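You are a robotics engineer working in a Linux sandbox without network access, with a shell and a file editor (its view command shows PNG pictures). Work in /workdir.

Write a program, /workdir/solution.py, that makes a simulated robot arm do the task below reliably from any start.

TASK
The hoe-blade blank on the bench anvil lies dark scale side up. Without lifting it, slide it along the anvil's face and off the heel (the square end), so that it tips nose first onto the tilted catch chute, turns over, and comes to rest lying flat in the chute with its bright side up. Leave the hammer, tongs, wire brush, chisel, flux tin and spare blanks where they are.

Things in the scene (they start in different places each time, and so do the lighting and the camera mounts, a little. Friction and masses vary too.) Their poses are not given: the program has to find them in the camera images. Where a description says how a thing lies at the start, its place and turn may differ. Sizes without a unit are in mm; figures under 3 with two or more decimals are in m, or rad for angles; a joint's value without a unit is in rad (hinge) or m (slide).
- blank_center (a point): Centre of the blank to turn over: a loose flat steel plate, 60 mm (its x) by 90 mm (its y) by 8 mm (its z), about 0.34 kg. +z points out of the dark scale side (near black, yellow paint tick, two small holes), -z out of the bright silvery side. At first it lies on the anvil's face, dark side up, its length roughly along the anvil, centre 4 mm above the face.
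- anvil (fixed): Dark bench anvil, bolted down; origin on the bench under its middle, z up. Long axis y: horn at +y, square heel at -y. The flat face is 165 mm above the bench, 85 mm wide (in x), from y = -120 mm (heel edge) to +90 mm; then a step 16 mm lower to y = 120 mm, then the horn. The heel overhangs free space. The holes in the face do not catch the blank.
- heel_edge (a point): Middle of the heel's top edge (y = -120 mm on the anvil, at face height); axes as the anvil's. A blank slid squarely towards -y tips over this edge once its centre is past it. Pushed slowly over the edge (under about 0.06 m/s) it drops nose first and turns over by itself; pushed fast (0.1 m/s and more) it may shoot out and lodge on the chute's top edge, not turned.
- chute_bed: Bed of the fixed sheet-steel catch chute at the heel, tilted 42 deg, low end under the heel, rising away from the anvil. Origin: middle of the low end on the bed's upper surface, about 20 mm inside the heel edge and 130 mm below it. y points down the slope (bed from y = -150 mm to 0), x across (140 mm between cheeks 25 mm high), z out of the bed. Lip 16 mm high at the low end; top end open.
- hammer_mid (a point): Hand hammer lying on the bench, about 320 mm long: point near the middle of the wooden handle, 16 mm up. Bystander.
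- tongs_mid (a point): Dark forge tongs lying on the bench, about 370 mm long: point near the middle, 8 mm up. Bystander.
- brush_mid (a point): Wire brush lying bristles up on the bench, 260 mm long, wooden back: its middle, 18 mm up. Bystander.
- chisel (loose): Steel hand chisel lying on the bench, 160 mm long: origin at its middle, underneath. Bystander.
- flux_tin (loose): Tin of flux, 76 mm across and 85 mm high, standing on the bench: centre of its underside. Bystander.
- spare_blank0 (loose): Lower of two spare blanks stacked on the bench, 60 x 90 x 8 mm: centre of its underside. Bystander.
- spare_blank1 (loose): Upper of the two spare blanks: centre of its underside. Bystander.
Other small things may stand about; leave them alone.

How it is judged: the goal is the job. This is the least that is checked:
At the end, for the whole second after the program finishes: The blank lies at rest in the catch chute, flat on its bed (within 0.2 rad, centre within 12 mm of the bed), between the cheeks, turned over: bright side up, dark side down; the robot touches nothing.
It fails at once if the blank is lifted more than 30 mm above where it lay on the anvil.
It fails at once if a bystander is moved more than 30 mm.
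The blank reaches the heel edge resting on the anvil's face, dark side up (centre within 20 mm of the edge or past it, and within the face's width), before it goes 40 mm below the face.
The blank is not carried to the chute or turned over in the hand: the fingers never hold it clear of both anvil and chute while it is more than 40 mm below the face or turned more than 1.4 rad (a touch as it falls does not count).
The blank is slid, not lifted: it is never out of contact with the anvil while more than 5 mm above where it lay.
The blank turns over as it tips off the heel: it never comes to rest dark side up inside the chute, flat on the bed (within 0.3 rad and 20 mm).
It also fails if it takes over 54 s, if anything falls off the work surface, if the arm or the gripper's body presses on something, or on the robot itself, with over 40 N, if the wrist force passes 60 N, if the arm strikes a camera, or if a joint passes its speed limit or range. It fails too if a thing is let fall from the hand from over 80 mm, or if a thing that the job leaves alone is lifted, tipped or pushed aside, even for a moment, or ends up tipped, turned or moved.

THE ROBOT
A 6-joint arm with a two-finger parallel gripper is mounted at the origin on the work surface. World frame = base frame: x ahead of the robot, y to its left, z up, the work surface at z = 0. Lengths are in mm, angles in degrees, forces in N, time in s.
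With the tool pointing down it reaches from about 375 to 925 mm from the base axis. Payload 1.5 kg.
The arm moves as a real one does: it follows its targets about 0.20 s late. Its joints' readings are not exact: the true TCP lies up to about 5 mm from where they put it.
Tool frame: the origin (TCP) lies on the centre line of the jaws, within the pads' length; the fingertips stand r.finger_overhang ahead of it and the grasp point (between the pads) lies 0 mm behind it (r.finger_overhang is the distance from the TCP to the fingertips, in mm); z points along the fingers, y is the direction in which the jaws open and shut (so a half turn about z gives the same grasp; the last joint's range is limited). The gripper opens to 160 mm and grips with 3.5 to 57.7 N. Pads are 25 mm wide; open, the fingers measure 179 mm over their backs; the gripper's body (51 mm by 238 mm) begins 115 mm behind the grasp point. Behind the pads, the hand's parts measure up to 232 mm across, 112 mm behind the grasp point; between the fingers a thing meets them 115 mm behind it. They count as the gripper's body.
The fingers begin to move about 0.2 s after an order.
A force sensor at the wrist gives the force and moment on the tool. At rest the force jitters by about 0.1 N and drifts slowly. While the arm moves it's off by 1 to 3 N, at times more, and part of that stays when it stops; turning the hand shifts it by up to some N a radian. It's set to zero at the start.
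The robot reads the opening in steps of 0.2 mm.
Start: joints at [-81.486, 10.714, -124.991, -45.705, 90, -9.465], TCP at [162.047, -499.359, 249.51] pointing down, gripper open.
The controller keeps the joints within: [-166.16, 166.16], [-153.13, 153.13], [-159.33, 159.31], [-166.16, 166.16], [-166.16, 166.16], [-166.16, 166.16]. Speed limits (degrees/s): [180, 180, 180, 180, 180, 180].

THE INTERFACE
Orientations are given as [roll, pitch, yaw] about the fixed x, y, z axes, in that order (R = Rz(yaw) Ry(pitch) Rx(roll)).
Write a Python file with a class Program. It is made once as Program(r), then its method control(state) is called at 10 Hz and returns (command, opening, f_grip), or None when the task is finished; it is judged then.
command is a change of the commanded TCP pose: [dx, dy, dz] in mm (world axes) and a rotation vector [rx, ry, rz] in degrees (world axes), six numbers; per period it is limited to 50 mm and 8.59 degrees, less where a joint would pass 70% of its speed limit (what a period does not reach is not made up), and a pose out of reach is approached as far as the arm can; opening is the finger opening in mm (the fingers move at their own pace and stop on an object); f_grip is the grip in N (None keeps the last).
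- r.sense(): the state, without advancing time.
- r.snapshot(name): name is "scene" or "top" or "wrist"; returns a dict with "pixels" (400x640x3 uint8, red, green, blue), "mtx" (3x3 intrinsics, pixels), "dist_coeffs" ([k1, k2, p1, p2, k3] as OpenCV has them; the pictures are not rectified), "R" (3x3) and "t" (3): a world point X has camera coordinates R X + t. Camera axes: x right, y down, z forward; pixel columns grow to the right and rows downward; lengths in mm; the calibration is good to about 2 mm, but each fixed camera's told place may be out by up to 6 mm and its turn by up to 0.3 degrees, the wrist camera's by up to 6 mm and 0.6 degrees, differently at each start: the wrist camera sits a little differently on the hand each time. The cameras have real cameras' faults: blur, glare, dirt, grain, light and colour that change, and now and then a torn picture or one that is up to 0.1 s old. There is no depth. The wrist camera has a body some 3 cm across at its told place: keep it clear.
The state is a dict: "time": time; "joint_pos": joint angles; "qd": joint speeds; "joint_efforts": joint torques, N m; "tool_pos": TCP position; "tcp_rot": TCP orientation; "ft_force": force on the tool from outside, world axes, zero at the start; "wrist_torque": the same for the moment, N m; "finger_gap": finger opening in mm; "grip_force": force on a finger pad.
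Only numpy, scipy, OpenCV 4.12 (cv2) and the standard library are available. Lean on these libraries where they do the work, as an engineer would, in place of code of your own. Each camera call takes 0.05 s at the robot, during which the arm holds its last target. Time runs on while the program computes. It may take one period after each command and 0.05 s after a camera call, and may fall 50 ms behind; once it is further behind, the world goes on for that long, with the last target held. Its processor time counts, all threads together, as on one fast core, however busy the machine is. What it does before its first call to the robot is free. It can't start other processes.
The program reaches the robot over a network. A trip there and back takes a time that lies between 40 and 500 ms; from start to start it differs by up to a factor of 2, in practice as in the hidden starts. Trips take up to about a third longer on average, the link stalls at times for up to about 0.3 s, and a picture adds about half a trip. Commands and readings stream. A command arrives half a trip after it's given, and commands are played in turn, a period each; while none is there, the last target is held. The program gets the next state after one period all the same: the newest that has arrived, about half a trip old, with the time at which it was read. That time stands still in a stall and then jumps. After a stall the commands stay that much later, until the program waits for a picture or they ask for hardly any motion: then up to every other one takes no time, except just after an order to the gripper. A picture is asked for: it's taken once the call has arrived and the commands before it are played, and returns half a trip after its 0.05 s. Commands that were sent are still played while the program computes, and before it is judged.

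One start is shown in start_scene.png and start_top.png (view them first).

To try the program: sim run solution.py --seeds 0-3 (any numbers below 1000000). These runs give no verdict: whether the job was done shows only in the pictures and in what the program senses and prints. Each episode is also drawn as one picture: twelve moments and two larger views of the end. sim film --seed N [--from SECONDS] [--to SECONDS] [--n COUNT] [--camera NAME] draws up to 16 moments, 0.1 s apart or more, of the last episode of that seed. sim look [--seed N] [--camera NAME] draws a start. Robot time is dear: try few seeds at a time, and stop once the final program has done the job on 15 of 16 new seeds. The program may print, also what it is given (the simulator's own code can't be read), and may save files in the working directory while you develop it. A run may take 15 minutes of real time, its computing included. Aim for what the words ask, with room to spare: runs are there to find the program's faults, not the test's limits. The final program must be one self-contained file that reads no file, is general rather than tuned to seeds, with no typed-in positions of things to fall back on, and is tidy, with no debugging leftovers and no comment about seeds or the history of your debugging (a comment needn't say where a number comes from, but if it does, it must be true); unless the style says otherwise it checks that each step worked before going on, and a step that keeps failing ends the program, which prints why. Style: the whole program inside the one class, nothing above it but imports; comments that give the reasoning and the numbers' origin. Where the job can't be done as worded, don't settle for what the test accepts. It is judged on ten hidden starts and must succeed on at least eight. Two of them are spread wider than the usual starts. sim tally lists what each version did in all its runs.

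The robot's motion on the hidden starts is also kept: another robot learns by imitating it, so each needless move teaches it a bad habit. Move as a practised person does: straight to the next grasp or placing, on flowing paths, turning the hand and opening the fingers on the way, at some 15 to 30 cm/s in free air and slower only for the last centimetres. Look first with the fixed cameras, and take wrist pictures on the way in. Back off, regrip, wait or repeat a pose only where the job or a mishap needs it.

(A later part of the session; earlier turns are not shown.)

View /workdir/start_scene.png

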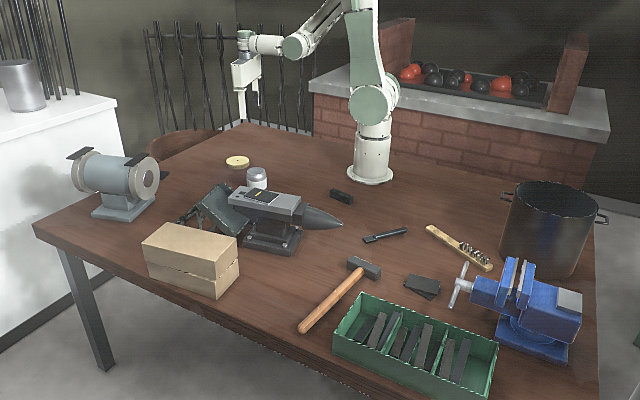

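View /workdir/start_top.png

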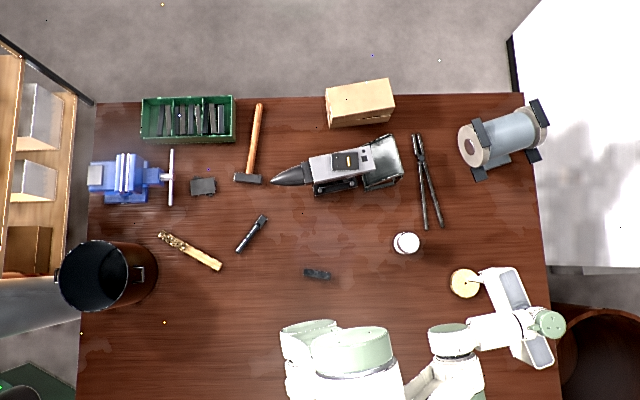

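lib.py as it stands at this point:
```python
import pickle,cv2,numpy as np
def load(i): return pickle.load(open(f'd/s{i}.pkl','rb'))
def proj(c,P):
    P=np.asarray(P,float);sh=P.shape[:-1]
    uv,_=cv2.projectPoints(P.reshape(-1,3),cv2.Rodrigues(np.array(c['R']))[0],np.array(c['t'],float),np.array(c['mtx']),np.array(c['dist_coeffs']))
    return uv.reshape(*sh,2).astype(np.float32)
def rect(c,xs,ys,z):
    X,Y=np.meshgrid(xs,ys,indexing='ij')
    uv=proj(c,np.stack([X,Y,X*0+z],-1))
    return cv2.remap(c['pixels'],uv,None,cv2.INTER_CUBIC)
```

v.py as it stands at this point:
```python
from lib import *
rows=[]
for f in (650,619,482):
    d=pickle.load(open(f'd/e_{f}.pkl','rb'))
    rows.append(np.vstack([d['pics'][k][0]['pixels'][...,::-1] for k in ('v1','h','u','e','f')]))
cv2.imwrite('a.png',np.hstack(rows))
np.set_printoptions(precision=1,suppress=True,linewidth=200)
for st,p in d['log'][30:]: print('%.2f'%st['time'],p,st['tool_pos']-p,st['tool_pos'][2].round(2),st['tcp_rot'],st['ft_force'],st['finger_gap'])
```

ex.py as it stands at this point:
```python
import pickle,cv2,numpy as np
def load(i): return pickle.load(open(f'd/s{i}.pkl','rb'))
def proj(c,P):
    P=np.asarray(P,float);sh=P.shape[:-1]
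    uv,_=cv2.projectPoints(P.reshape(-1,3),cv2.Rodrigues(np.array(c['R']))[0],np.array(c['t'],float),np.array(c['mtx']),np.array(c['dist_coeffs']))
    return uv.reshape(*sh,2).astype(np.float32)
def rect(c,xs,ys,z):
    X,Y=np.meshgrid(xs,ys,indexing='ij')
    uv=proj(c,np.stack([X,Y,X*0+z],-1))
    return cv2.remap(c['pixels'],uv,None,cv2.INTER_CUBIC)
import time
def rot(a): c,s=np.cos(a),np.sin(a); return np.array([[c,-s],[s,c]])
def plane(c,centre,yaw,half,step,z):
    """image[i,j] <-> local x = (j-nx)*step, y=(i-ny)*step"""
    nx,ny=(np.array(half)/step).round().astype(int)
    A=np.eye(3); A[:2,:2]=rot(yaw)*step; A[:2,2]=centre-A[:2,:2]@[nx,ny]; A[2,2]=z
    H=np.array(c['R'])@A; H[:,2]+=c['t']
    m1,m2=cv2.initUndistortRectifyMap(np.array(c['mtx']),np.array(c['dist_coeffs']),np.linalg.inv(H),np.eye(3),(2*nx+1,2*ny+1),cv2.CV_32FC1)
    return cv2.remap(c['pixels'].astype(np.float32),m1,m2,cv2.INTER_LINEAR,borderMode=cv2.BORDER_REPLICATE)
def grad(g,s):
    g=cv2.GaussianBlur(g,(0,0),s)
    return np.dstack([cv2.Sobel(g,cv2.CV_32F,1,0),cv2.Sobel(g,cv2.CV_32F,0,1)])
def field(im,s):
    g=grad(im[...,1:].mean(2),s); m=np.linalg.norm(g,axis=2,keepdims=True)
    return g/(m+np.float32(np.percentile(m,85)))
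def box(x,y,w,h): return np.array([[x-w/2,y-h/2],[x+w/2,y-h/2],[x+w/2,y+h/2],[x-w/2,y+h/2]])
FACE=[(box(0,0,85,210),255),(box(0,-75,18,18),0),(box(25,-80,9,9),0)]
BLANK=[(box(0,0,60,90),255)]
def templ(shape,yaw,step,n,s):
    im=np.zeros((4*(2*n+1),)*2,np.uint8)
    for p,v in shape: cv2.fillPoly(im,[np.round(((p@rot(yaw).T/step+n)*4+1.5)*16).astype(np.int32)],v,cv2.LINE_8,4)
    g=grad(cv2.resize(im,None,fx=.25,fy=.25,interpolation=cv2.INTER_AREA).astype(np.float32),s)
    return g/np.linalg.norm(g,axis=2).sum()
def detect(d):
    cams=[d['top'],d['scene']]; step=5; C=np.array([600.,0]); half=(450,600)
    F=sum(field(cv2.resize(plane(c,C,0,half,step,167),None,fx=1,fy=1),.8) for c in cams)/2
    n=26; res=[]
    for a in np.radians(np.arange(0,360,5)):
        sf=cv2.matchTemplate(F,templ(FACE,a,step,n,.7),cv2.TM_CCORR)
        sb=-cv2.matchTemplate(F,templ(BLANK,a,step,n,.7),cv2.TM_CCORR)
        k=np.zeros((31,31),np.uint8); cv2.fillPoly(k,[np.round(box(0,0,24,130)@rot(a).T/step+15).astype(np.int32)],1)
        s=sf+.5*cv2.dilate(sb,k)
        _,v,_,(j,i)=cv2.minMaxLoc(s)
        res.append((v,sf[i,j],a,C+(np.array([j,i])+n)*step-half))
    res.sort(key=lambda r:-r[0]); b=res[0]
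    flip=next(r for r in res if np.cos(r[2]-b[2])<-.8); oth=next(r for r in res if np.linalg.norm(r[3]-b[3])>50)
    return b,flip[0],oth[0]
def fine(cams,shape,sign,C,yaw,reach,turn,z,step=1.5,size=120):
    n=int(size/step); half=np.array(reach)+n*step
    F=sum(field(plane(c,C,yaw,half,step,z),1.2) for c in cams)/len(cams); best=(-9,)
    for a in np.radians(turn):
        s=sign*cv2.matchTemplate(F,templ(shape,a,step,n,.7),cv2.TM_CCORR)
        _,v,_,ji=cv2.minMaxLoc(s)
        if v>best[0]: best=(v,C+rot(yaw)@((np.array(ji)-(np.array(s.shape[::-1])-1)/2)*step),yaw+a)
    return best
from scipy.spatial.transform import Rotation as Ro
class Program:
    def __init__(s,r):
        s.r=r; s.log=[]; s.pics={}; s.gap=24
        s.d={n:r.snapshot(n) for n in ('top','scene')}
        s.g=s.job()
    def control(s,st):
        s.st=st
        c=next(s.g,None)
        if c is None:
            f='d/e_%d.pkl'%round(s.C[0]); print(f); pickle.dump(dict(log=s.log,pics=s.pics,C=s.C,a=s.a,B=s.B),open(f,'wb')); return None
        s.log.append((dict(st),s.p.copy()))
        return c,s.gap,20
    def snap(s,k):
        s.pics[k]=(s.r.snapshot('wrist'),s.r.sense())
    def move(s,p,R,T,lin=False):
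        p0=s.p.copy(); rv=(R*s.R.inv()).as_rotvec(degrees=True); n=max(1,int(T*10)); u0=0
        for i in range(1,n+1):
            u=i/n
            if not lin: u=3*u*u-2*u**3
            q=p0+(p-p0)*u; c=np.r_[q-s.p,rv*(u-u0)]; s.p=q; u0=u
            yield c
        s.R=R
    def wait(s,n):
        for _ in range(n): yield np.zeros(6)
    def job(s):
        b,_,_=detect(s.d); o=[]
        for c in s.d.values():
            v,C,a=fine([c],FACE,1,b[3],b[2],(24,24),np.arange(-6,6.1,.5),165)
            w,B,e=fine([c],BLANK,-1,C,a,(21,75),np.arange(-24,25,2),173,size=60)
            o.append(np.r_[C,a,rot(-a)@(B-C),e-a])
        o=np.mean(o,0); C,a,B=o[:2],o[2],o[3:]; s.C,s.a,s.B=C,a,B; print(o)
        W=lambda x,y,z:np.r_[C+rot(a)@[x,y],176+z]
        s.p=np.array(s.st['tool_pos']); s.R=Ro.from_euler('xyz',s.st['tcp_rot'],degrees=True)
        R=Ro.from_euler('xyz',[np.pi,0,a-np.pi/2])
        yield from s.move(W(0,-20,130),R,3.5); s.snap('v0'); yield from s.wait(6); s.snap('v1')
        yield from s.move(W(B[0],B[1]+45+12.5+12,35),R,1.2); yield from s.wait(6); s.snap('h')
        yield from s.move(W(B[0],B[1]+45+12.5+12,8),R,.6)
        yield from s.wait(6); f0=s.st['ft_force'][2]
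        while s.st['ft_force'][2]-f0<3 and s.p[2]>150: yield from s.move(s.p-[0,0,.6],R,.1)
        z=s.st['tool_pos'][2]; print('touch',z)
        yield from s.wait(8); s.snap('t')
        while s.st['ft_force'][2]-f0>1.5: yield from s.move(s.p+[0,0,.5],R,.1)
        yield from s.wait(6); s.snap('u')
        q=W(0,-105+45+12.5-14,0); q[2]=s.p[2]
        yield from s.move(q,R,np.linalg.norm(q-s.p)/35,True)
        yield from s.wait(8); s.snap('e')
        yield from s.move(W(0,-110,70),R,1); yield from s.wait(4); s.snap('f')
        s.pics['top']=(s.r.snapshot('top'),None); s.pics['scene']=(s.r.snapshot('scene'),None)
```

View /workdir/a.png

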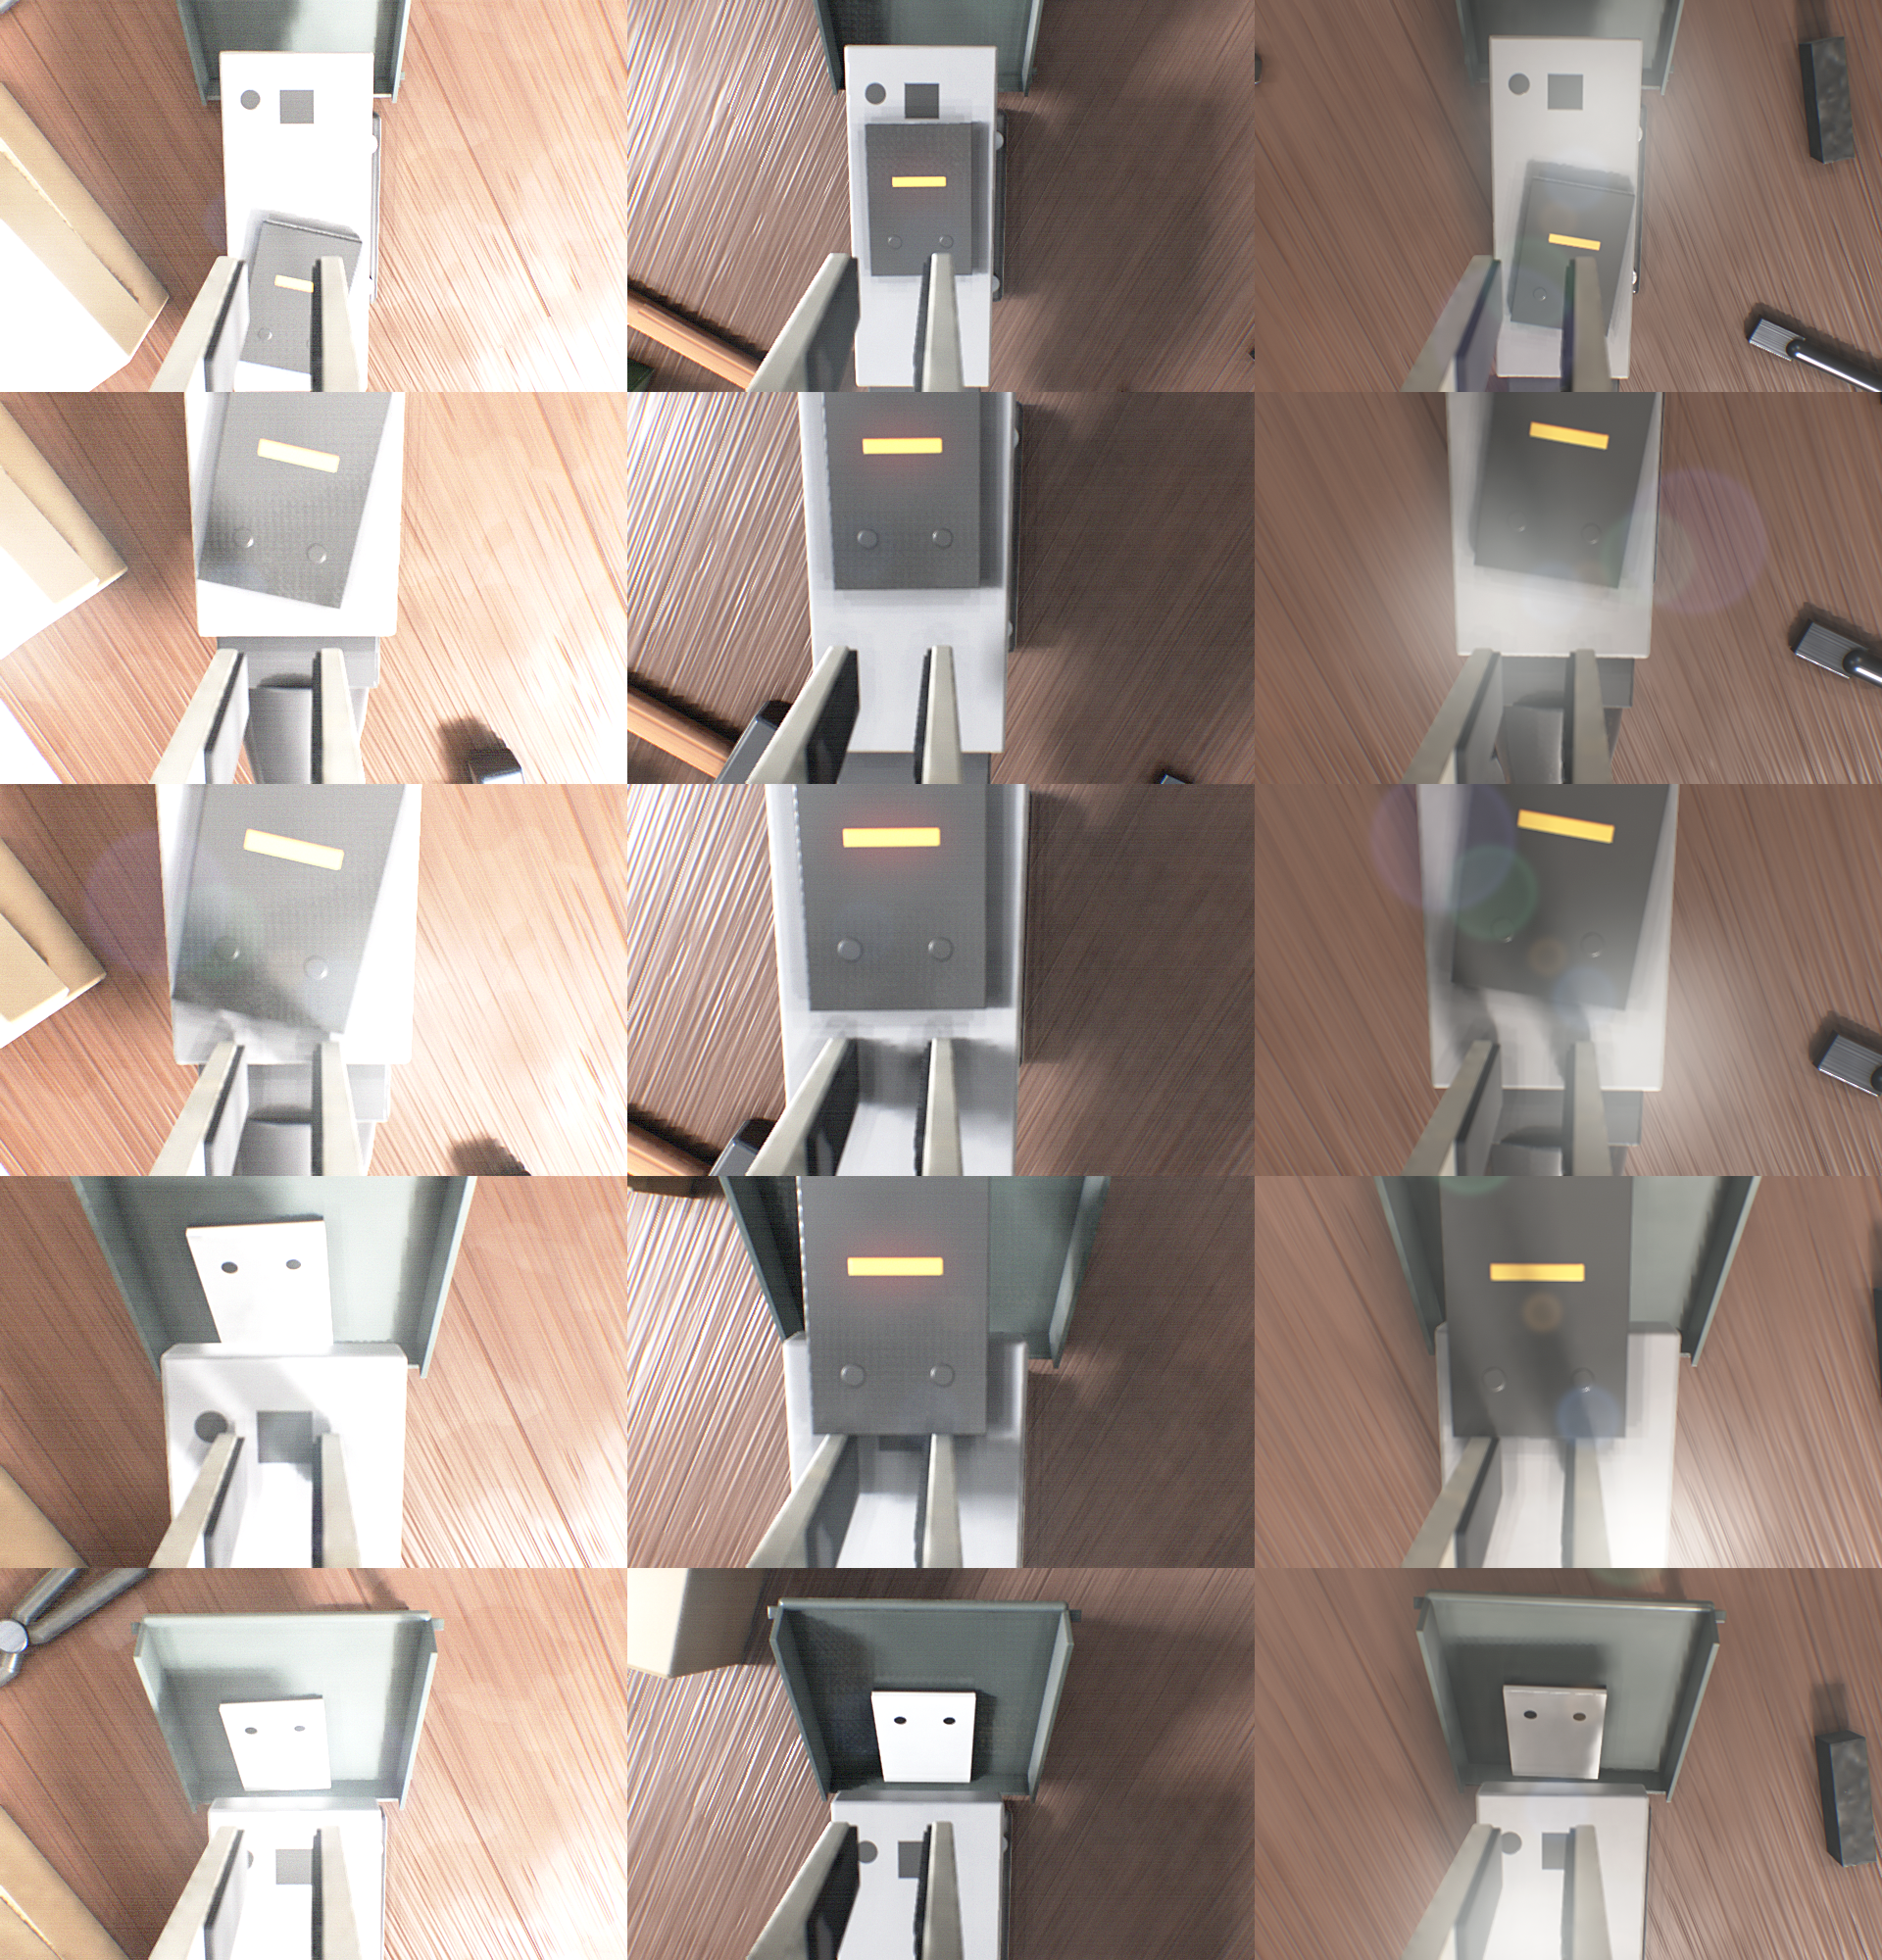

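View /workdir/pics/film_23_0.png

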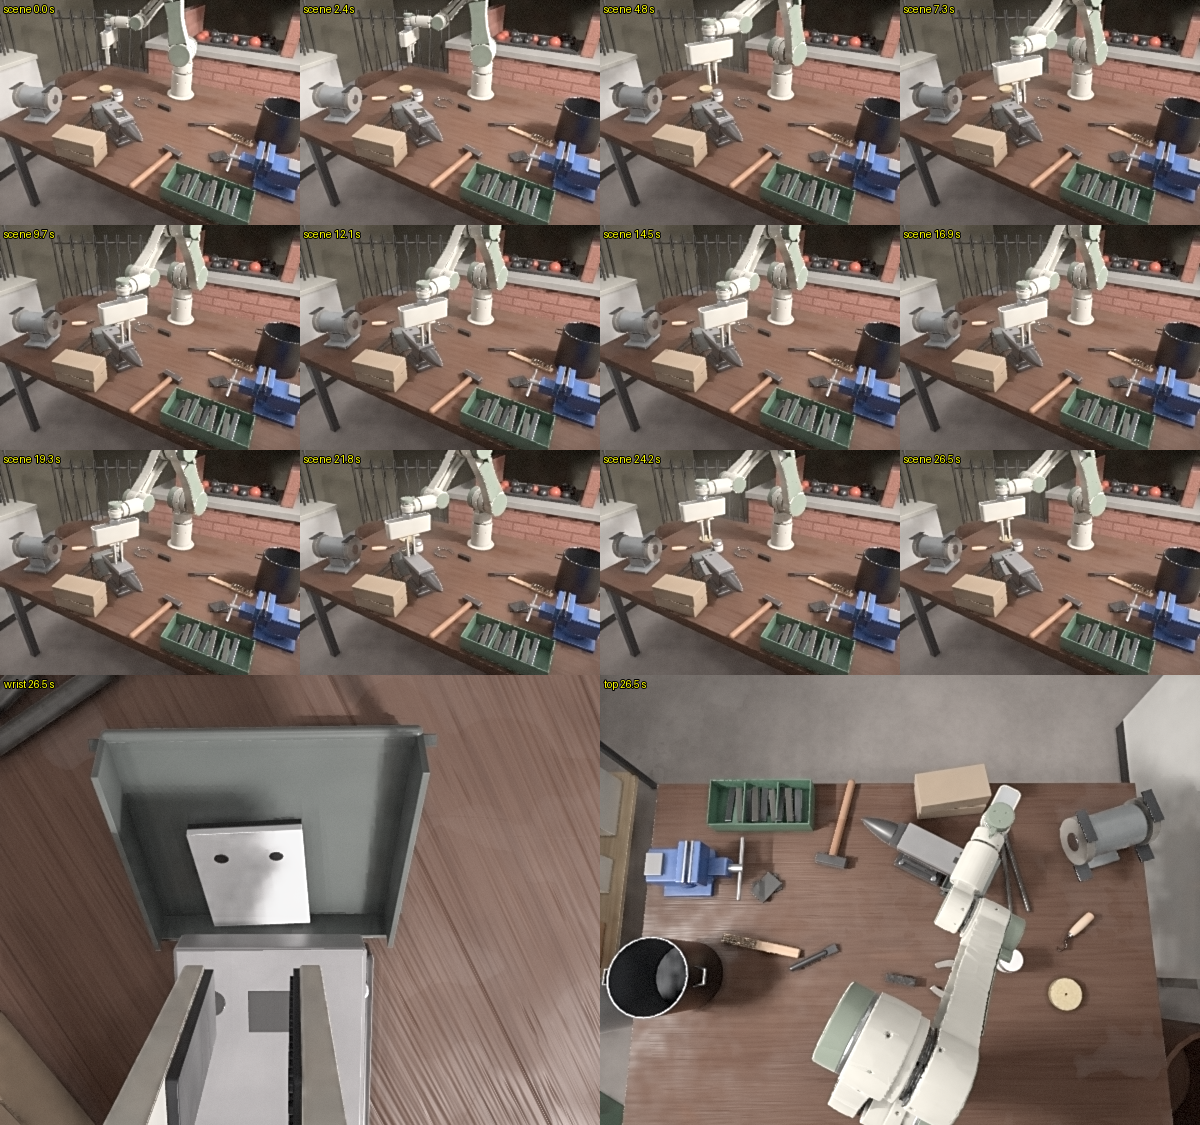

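```bash
cd /workdir; cat > v.py <<'E'
from lib import *
from scipy.spatial.transform import Rotation as Ro
np.set_printoptions(precision=2,suppress=True,linewidth=200)
ims=[]
for f in (650,619,482):
    d=pickle.load(open(f'd/e_{f}.pkl','rb'))
    for k in ('v0','v1','t'):
        c,st=d['pics'][k]; R=Ro.from_euler('xyz',st['tcp_rot'],degrees=True).as_matrix()
        print(k,R.T@(-c['R'].T@c['t']-st['tool_pos']),Ro.from_matrix(c['R']@R).as_euler('xyz',degrees=True),st['tool_pos'])
    ims.append(cv2.resize(d['pics']['v1'][0]['pixels'][240:400,120:400,::-1],None,fx=3.5,fy=3.5,interpolation=cv2.INTER_CUBIC))
for st,p in d['log'][:24]: print('%.2f'%st['time'],p,st['tool_pos'],st['tcp_rot'],st['ft_force'],st['finger_gap'])
im2=[cv2.resize(np.hstack([w[240:,:100],w[240:,460:]])[...,::-1],None,fx=3.5,fy=3.5,interpolation=cv2.INTER_CUBIC) for w in [load(i)['wrist']['pixels'] for i in range(3)]]
cv2.imwrite('a.png',np.hstack([np.vstack(ims),np.vstack(im2)]))
d=pickle.load(open(f'd/e_650.pkl','rb'))
for st,p in d['log'][-45:-15]: print('%.2f'%st['time'],st['tool_pos'],st['ft_force'])
E
python3 v.py
```

View /workdir/a.png

```text
v0 [  86.24   18.1  -186.43] [  0.15  15.04 -89.49] [ 639.22 -137.32  312.89]
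v1 [  81.76   16.39 -187.4 ] [  0.02  15.02 -89.94] [ 641.11 -136.21  313.57]
t [  81.75   16.4  -187.37] [  0.02  15.01 -89.94] [704.97 -22.62 173.13]
v0 [  83.47   21.42 -186.69] [  0.01  15.04 -89.98] [627.    -9.84 312.91]
v1 [  81.75   16.41 -187.35] [  0.02  15.02 -89.94] [629.09  -7.92 313.54]
t [  81.77   16.4  -187.4 ] [  0.02  15.01 -89.94] [598.04  55.41 173.58]
v0 [  85.8    17.27 -187.  ] [  0.07  15.04 -89.57] [473.43 -55.67 313.33]
v1 [  81.76   16.4  -187.39] [  0.02  15.02 -89.94] [475.06 -54.01 313.55]
t [  81.76   16.39 -187.39] [  0.02  15.02 -89.94] [517.65  49.03 173.64]
0.47 [ 161.87 -492.13  242.1 ] [ 161.11 -493.2   241.95] [-179.82    1.11  -72.02] [ 0.24  0.24 -0.15] 160.0
1.29 [ 164.06 -489.01  242.55] [ 161.1  -493.21  241.93] [-179.82    1.11  -72.02] [ 0.06  0.03 -0.03] 160.0
1.39 [ 167.62 -483.95  243.28] [ 161.11 -493.21  241.95] [-179.82    1.1   -72.02] [-0.08 -0.02 -0.18] 160.0
1.49 [ 172.44 -477.08  244.26] [ 161.11 -493.17  241.95] [-179.82    1.11  -72.05] [ 0.17  0.12 -0.52] 160.0
1.59 [ 178.45 -468.53  245.49] [ 161.71 -493.62  243.75] [-179.87    0.86  -72.21] [-0.2   0.29 -0.54] 155.60000000000002
1.69 [ 185.56 -458.42  246.95] [ 164.02 -493.98  247.51] [-179.95    0.37  -72.45] [-0.29 -0.6  -0.15] 138.0
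1.79 [ 193.67 -446.88  248.61] [ 167.43 -490.62  249.66] [-179.99    0.15  -72.84] [-0.44 -0.34 -0.44] 118.00000000000001
1.89 [ 202.7  -434.03  250.46] [ 171.92 -484.43  250.82] [-179.99    0.1   -73.38] [-0.48 -0.3   0.04] 97.8
1.99 [ 212.56 -420.    252.47] [ 177.65 -476.87  252.39] [179.99   0.02 -74.08] [-0.79  0.07 -0.66] 77.4
2.09 [ 223.17 -404.9   254.64] [ 184.4  -467.87  254.18] [179.97  -0.09 -74.93] [-0.17 -0.31 -0.31] 57.2
2.19 [ 234.44 -388.88  256.95] [ 192.15 -457.37  256.11] [179.96  -0.19 -75.92] [-0.33  0.19  0.07] 36.8
2.29 [ 246.27 -372.04  259.37] [ 200.79 -445.15  257.94] [179.95  -0.22 -77.04] [ 0.37 -0.04 -0.59] 25.6
2.39 [ 258.59 -354.51  261.89] [ 210.33 -431.71  259.97] [179.94  -0.26 -78.27] [-0.63 -0.1  -0.34] 24.200000000000003
2.49 [ 271.3  -336.43  264.49] [ 220.62 -417.18  262.17] [179.94  -0.31 -79.61] [-0.52 -0.23 -0.27] 24.0
2.59 [ 284.32 -317.91  267.16] [ 231.59 -401.63  264.46] [179.93  -0.35 -81.04] [-0.12 -0.17 -0.03] 24.0
2.69 [ 297.56 -299.07  269.87] [ 243.19 -385.25  266.94] [179.93  -0.4  -82.54] [-0.53 -0.42 -0.49] 24.0
2.79 [ 310.93 -280.05  272.6 ] [ 255.29 -368.09  269.45] [179.93  -0.45 -84.11] [-0.23 -0.41 -1.46] 24.0
2.89 [ 324.34 -260.97  275.35] [ 267.81 -350.34  272.07] [179.93  -0.5  -85.75] [-1.17  0.02 -0.7 ] 24.0
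2.99 [ 337.71 -241.95  278.08] [ 280.67 -332.09  274.73] [179.94  -0.55 -87.42] [ 0.18 -0.88  0.05] 24.0
3.09 [ 350.94 -223.12  280.79] [ 293.75 -313.49  277.42] [179.94  -0.6  -89.13] [-0.07  0.07 -0.27] 24.0
3.19 [ 363.96 -204.6   283.45] [ 306.98 -294.62  280.13] [179.95  -0.64 -90.86] [-0.65 -0.59 -0.22] 24.0
3.29 [ 376.67 -186.51  286.05] [ 320.3  -275.63  282.85] [179.96  -0.68 -92.6 ] [ 0.04 -1.03 -0.44] 24.0
3.39 [ 388.99 -168.99  288.57] [ 333.01 -255.97  284.7 ] [179.89  -0.63 -94.34] [-0.51 -0.58 -0.  ] 24.0
3.49 [ 400.82 -152.15  291.  ] [ 346.11 -237.14  287.34] [179.89  -0.68 -96.06] [-0.89 -0.51 -0.15] 24.0
19.18 [667.33 -90.05 176.52] [5.79 0.07 0.43]
19.27 [665.47 -93.3  176.41] [ 5.24 -1.29  0.87]
19.38 [663.93 -96.02 176.42] [ 6.04  0.4  -0.24]
19.48 [662.03 -99.57 176.35] [ 5.12 -1.95  0.03]
19.57 [ 660.41 -102.3   176.31] [6.25 0.01 0.69]
19.68 [ 658.73 -105.48  176.35] [ 5.74 -0.8  -1.04]
19.77 [ 657.03 -108.57  176.28] [ 5.11 -2.51  0.22]
19.88 [ 655.45 -111.37  176.34] [ 5.89  0.12 -1.11]
19.98 [ 653.57 -114.95  176.33] [ 5.16 -2.89 -0.54]
20.07 [ 651.99 -117.61  176.3 ] [ 5.89 -0.3  -0.12]
20.18 [ 650.4  -120.75  176.42] [ 6.09 -1.15 -0.84]
20.27 [ 648.53 -124.07  176.34] [ 5.03 -2.72 -0.57]
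20.38 [ 647.11 -126.69  176.44] [ 6.14 -0.33 -0.85]
20.48 [ 645.34 -130.11  176.46] [ 5.38 -1.97 -0.89]
20.57 [ 643.67 -133.05  176.46] [ 5.43 -1.44 -0.32]
20.67 [ 642.31 -135.61  176.54] [ 6.24  0.09 -1.1 ]
20.77 [ 640.55 -138.98  176.58] [ 5.08 -1.58 -1.07]
20.88 [ 638.62 -142.24  176.46] [ 5.25 -1.85 -0.46]
20.98 [ 637.09 -145.1   176.52] [ 6.08 -0.44 -0.65]
21.07 [ 635.41 -148.29  176.57] [ 6.07 -1.04 -0.8 ]
21.18 [ 633.69 -151.43  176.55] [ 5.26 -1.47 -0.29]
21.27 [ 632.06 -154.41  176.59] [ 5.65 -0.61 -0.19]
21.38 [ 630.47 -157.44  176.68] [ 5.48 -0.84  0.31]
21.47 [ 629.   -160.23  176.73] [ 5.42 -0.92 -0.08]
21.57 [ 627.26 -163.54  176.83] [ 5.83 -0.28  0.46]
21.68 [ 625.67 -166.59  176.91] [ 5.77 -0.34  0.8 ]
21.77 [ 624.21 -169.38  176.97] [6.24 0.39 1.92]
21.87 [ 623.   -171.71  177.01] [ 6.08 -0.53  2.35]
21.98 [ 621.99 -173.19  176.74] [ 5.11 -1.88  0.89]
22.07 [ 620.66 -174.01  175.72] [ 4.26 -3.08 -0.83]
```

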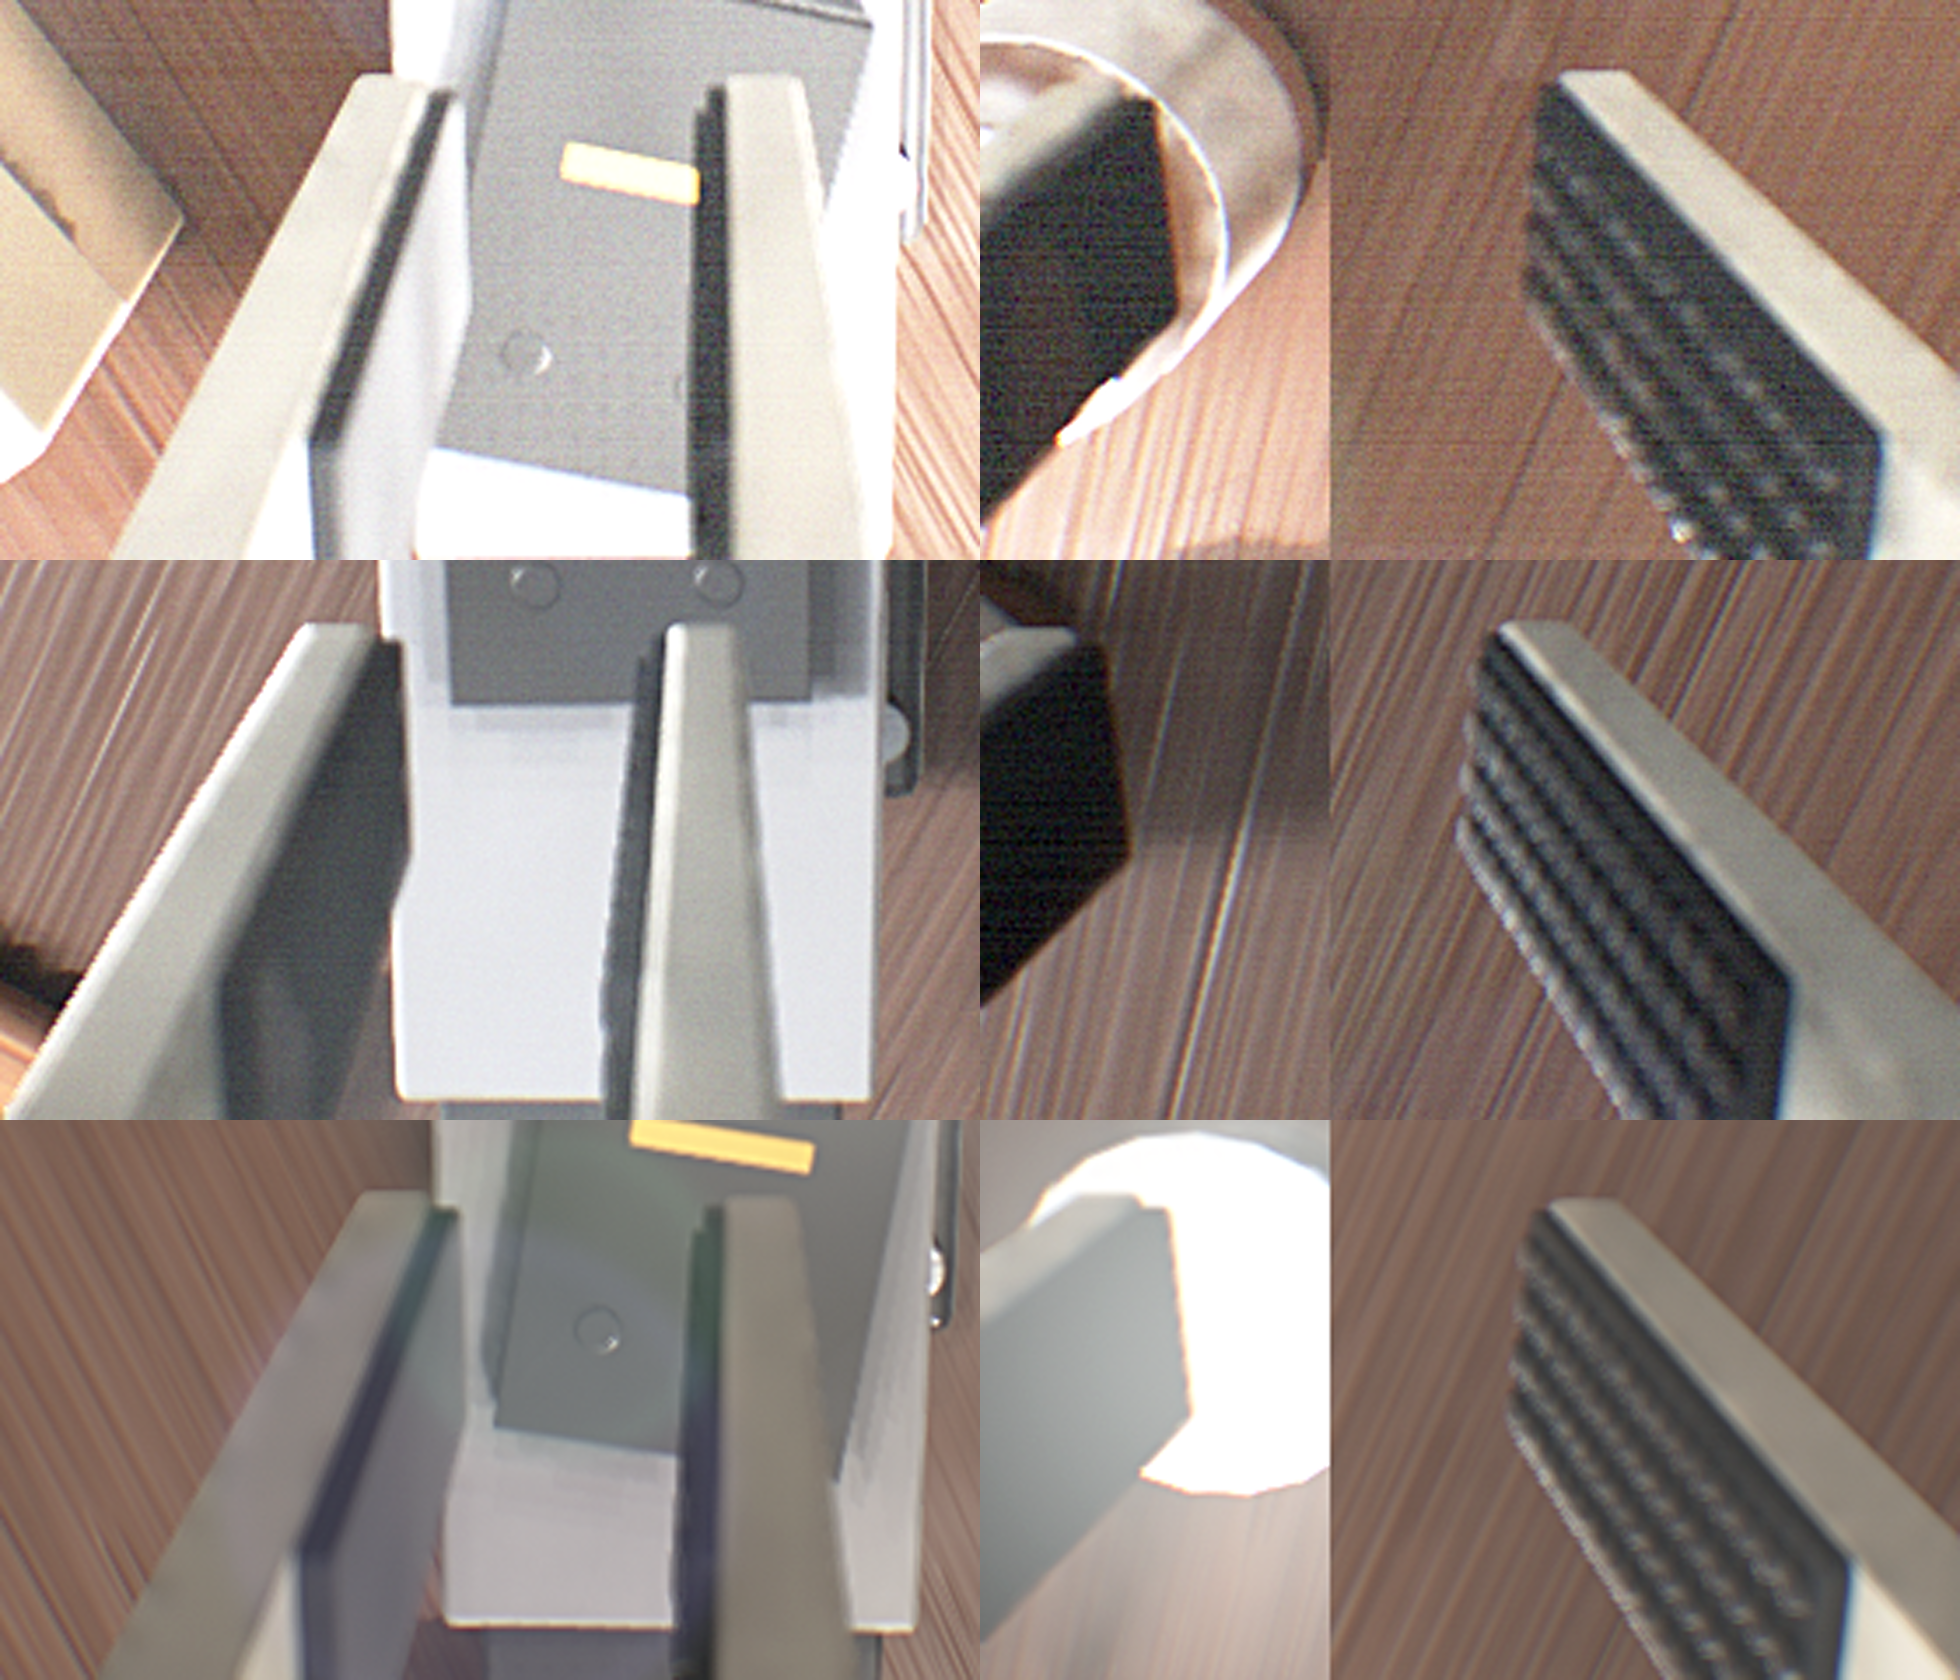

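```bash
cd /workdir; python3 - <<'E'
s=open('ex.py').read()
s=s[:s.index("        s.p=np.array(s.st")]+'''        s.p=np.array([162.047,-499.359,249.51]); s.R=Ro.from_euler('xyz',[180,0,-72.021],degrees=True)
        R=Ro.from_euler('xyz',[np.pi,0,a-np.pi/2]); s.gap=120
        yield from s.move(W(0,-15,130),R,3.2); yield from s.wait(4); s.snap('v1'); s.gap=24
        yield from s.move(W(B[0],B[1],11),R,1.3); yield from s.wait(5); f0=s.st['ft_force'][2]
        while s.st['ft_force'][2]-f0<2.5 and s.p[2]>150: yield from s.move(s.p-[0,0,.3],R,.1)
        print('touch',s.st['tool_pos'][2]-8); s.pics['z']=s.st['tool_pos'][2]-8
        yield from s.move(s.p+[0,0,5],R,.2)
'''
s=s.replace("'d/e_%d.pkl'%round(s.C[0])","'d/g_%d_%d.pkl'%(round(s.C[0]),round(s.C[1]))").replace("; print(o)","")
open('ex2.py','w').write(s)
E
sim run ex2.py --seeds 0,1,2,5,9,11,12,16,18,19 | grep -v drawn
cat > v.py <<'E'
from lib import *
import glob
fs=sorted(glob.glob('d/g_*')); print(fs)
ims=[pickle.load(open(f,'rb'))['pics']['v1'][0]['pixels'][...,::-1] for f in fs]
ims+= [ims[0]*0]*(12-len(ims))
cv2.imwrite('a.png',np.vstack([np.hstack(ims[k:k+3]) for k in range(0,12,3)]))
E
python3 v.py
```

View /workdir/a.png

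```text
seed 0: ran (11.27 s, 0.78 s of it while the program computed)
  peaks (forces smoothed over 0.04 s; joint_speed as a share of its limit): {'wrist_N': 13.71, 'joint_speed': 0.3}
  printed:
    touch 173.51567783860494
    d/g_650_-112.pkl
seed 1: ran (11.02 s, 0.82 s of it while the program computed)
  peaks (forces smoothed over 0.04 s; joint_speed as a share of its limit): {'wrist_N': 15.4, 'joint_speed': 0.22}
  printed:
    touch 173.62994288711718
    d/g_619_16.pkl
seed 2: ran (10.72 s, 0.8 s of it while the program computed)
  peaks (forces smoothed over 0.04 s; joint_speed as a share of its limit): {'wrist_N': 16.8, 'joint_speed': 0.3}
  printed:
    touch 173.92518561892348
    d/g_482_-29.pkl
seed 5: ran (11.0 s, 0.8 s of it while the program computed)
  peaks (forces smoothed over 0.04 s; joint_speed as a share of its limit): {'wrist_N': 13.18, 'joint_speed': 0.32}
  printed:
    touch 173.7338136543627
    d/g_583_62.pkl
seed 9: ran (10.62 s, 0.71 s of it while the program computed)
  peaks (forces smoothed over 0.04 s; joint_speed as a share of its limit): {'wrist_N': 10.14, 'joint_speed': 0.22}
  printed:
    touch 173.60428477965814
    d/g_648_-2.pkl
seed 11: ran (10.73 s, 0.63 s of it while the program computed)
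  peaks (forces smoothed over 0.04 s; joint_speed as a share of its limit): {'wrist_N': 15.29, 'joint_speed': 0.31}
  printed:
    touch 173.75297445014832
    d/g_543_-39.pkl
seed 12: ran (10.84 s, 0.76 s of it while the program computed)
  peaks (forces smoothed over 0.04 s; joint_speed as a share of its limit): {'wrist_N': 17.76, 'joint_speed': 0.31}
  printed:
    touch 173.9972943257899
    d/g_445_171.pkl
seed 16: ran (11.12 s, 0.78 s of it while the program computed)
  peaks (forces smoothed over 0.04 s; joint_speed as a share of its limit): {'wrist_N': 10.82, 'joint_speed': 0.27}
  printed:
    touch 173.5626520913683
    d/g_667_-37.pkl
seed 18: ran (10.54 s, 0.71 s of it while the program computed)
  peaks (forces smoothed over 0.04 s; joint_speed as a share of its limit): {'wrist_N': 15.82, 'joint_speed': 0.31}
  printed:
    touch 173.90386524219477
    d/g_501_-6.pkl
seed 19: ran (10.67 s, 0.72 s of it while the program computed)
  peaks (forces smoothed over 0.04 s; joint_speed as a share of its limit): {'wrist_N': 16.29, 'joint_speed': 0.41}
  printed:
    touch 173.73321386076313
    d/g_486_176.pkl
10 run
['d/g_445_171.pkl', 'd/g_482_-29.pkl', 'd/g_486_176.pkl', 'd/g_501_-6.pkl', 'd/g_543_-39.pkl', 'd/g_583_62.pkl', 'd/g_619_16.pkl', 'd/g_648_-2.pkl', 'd/g_650_-112.pkl', 'd/g_667_-37.pkl']
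```

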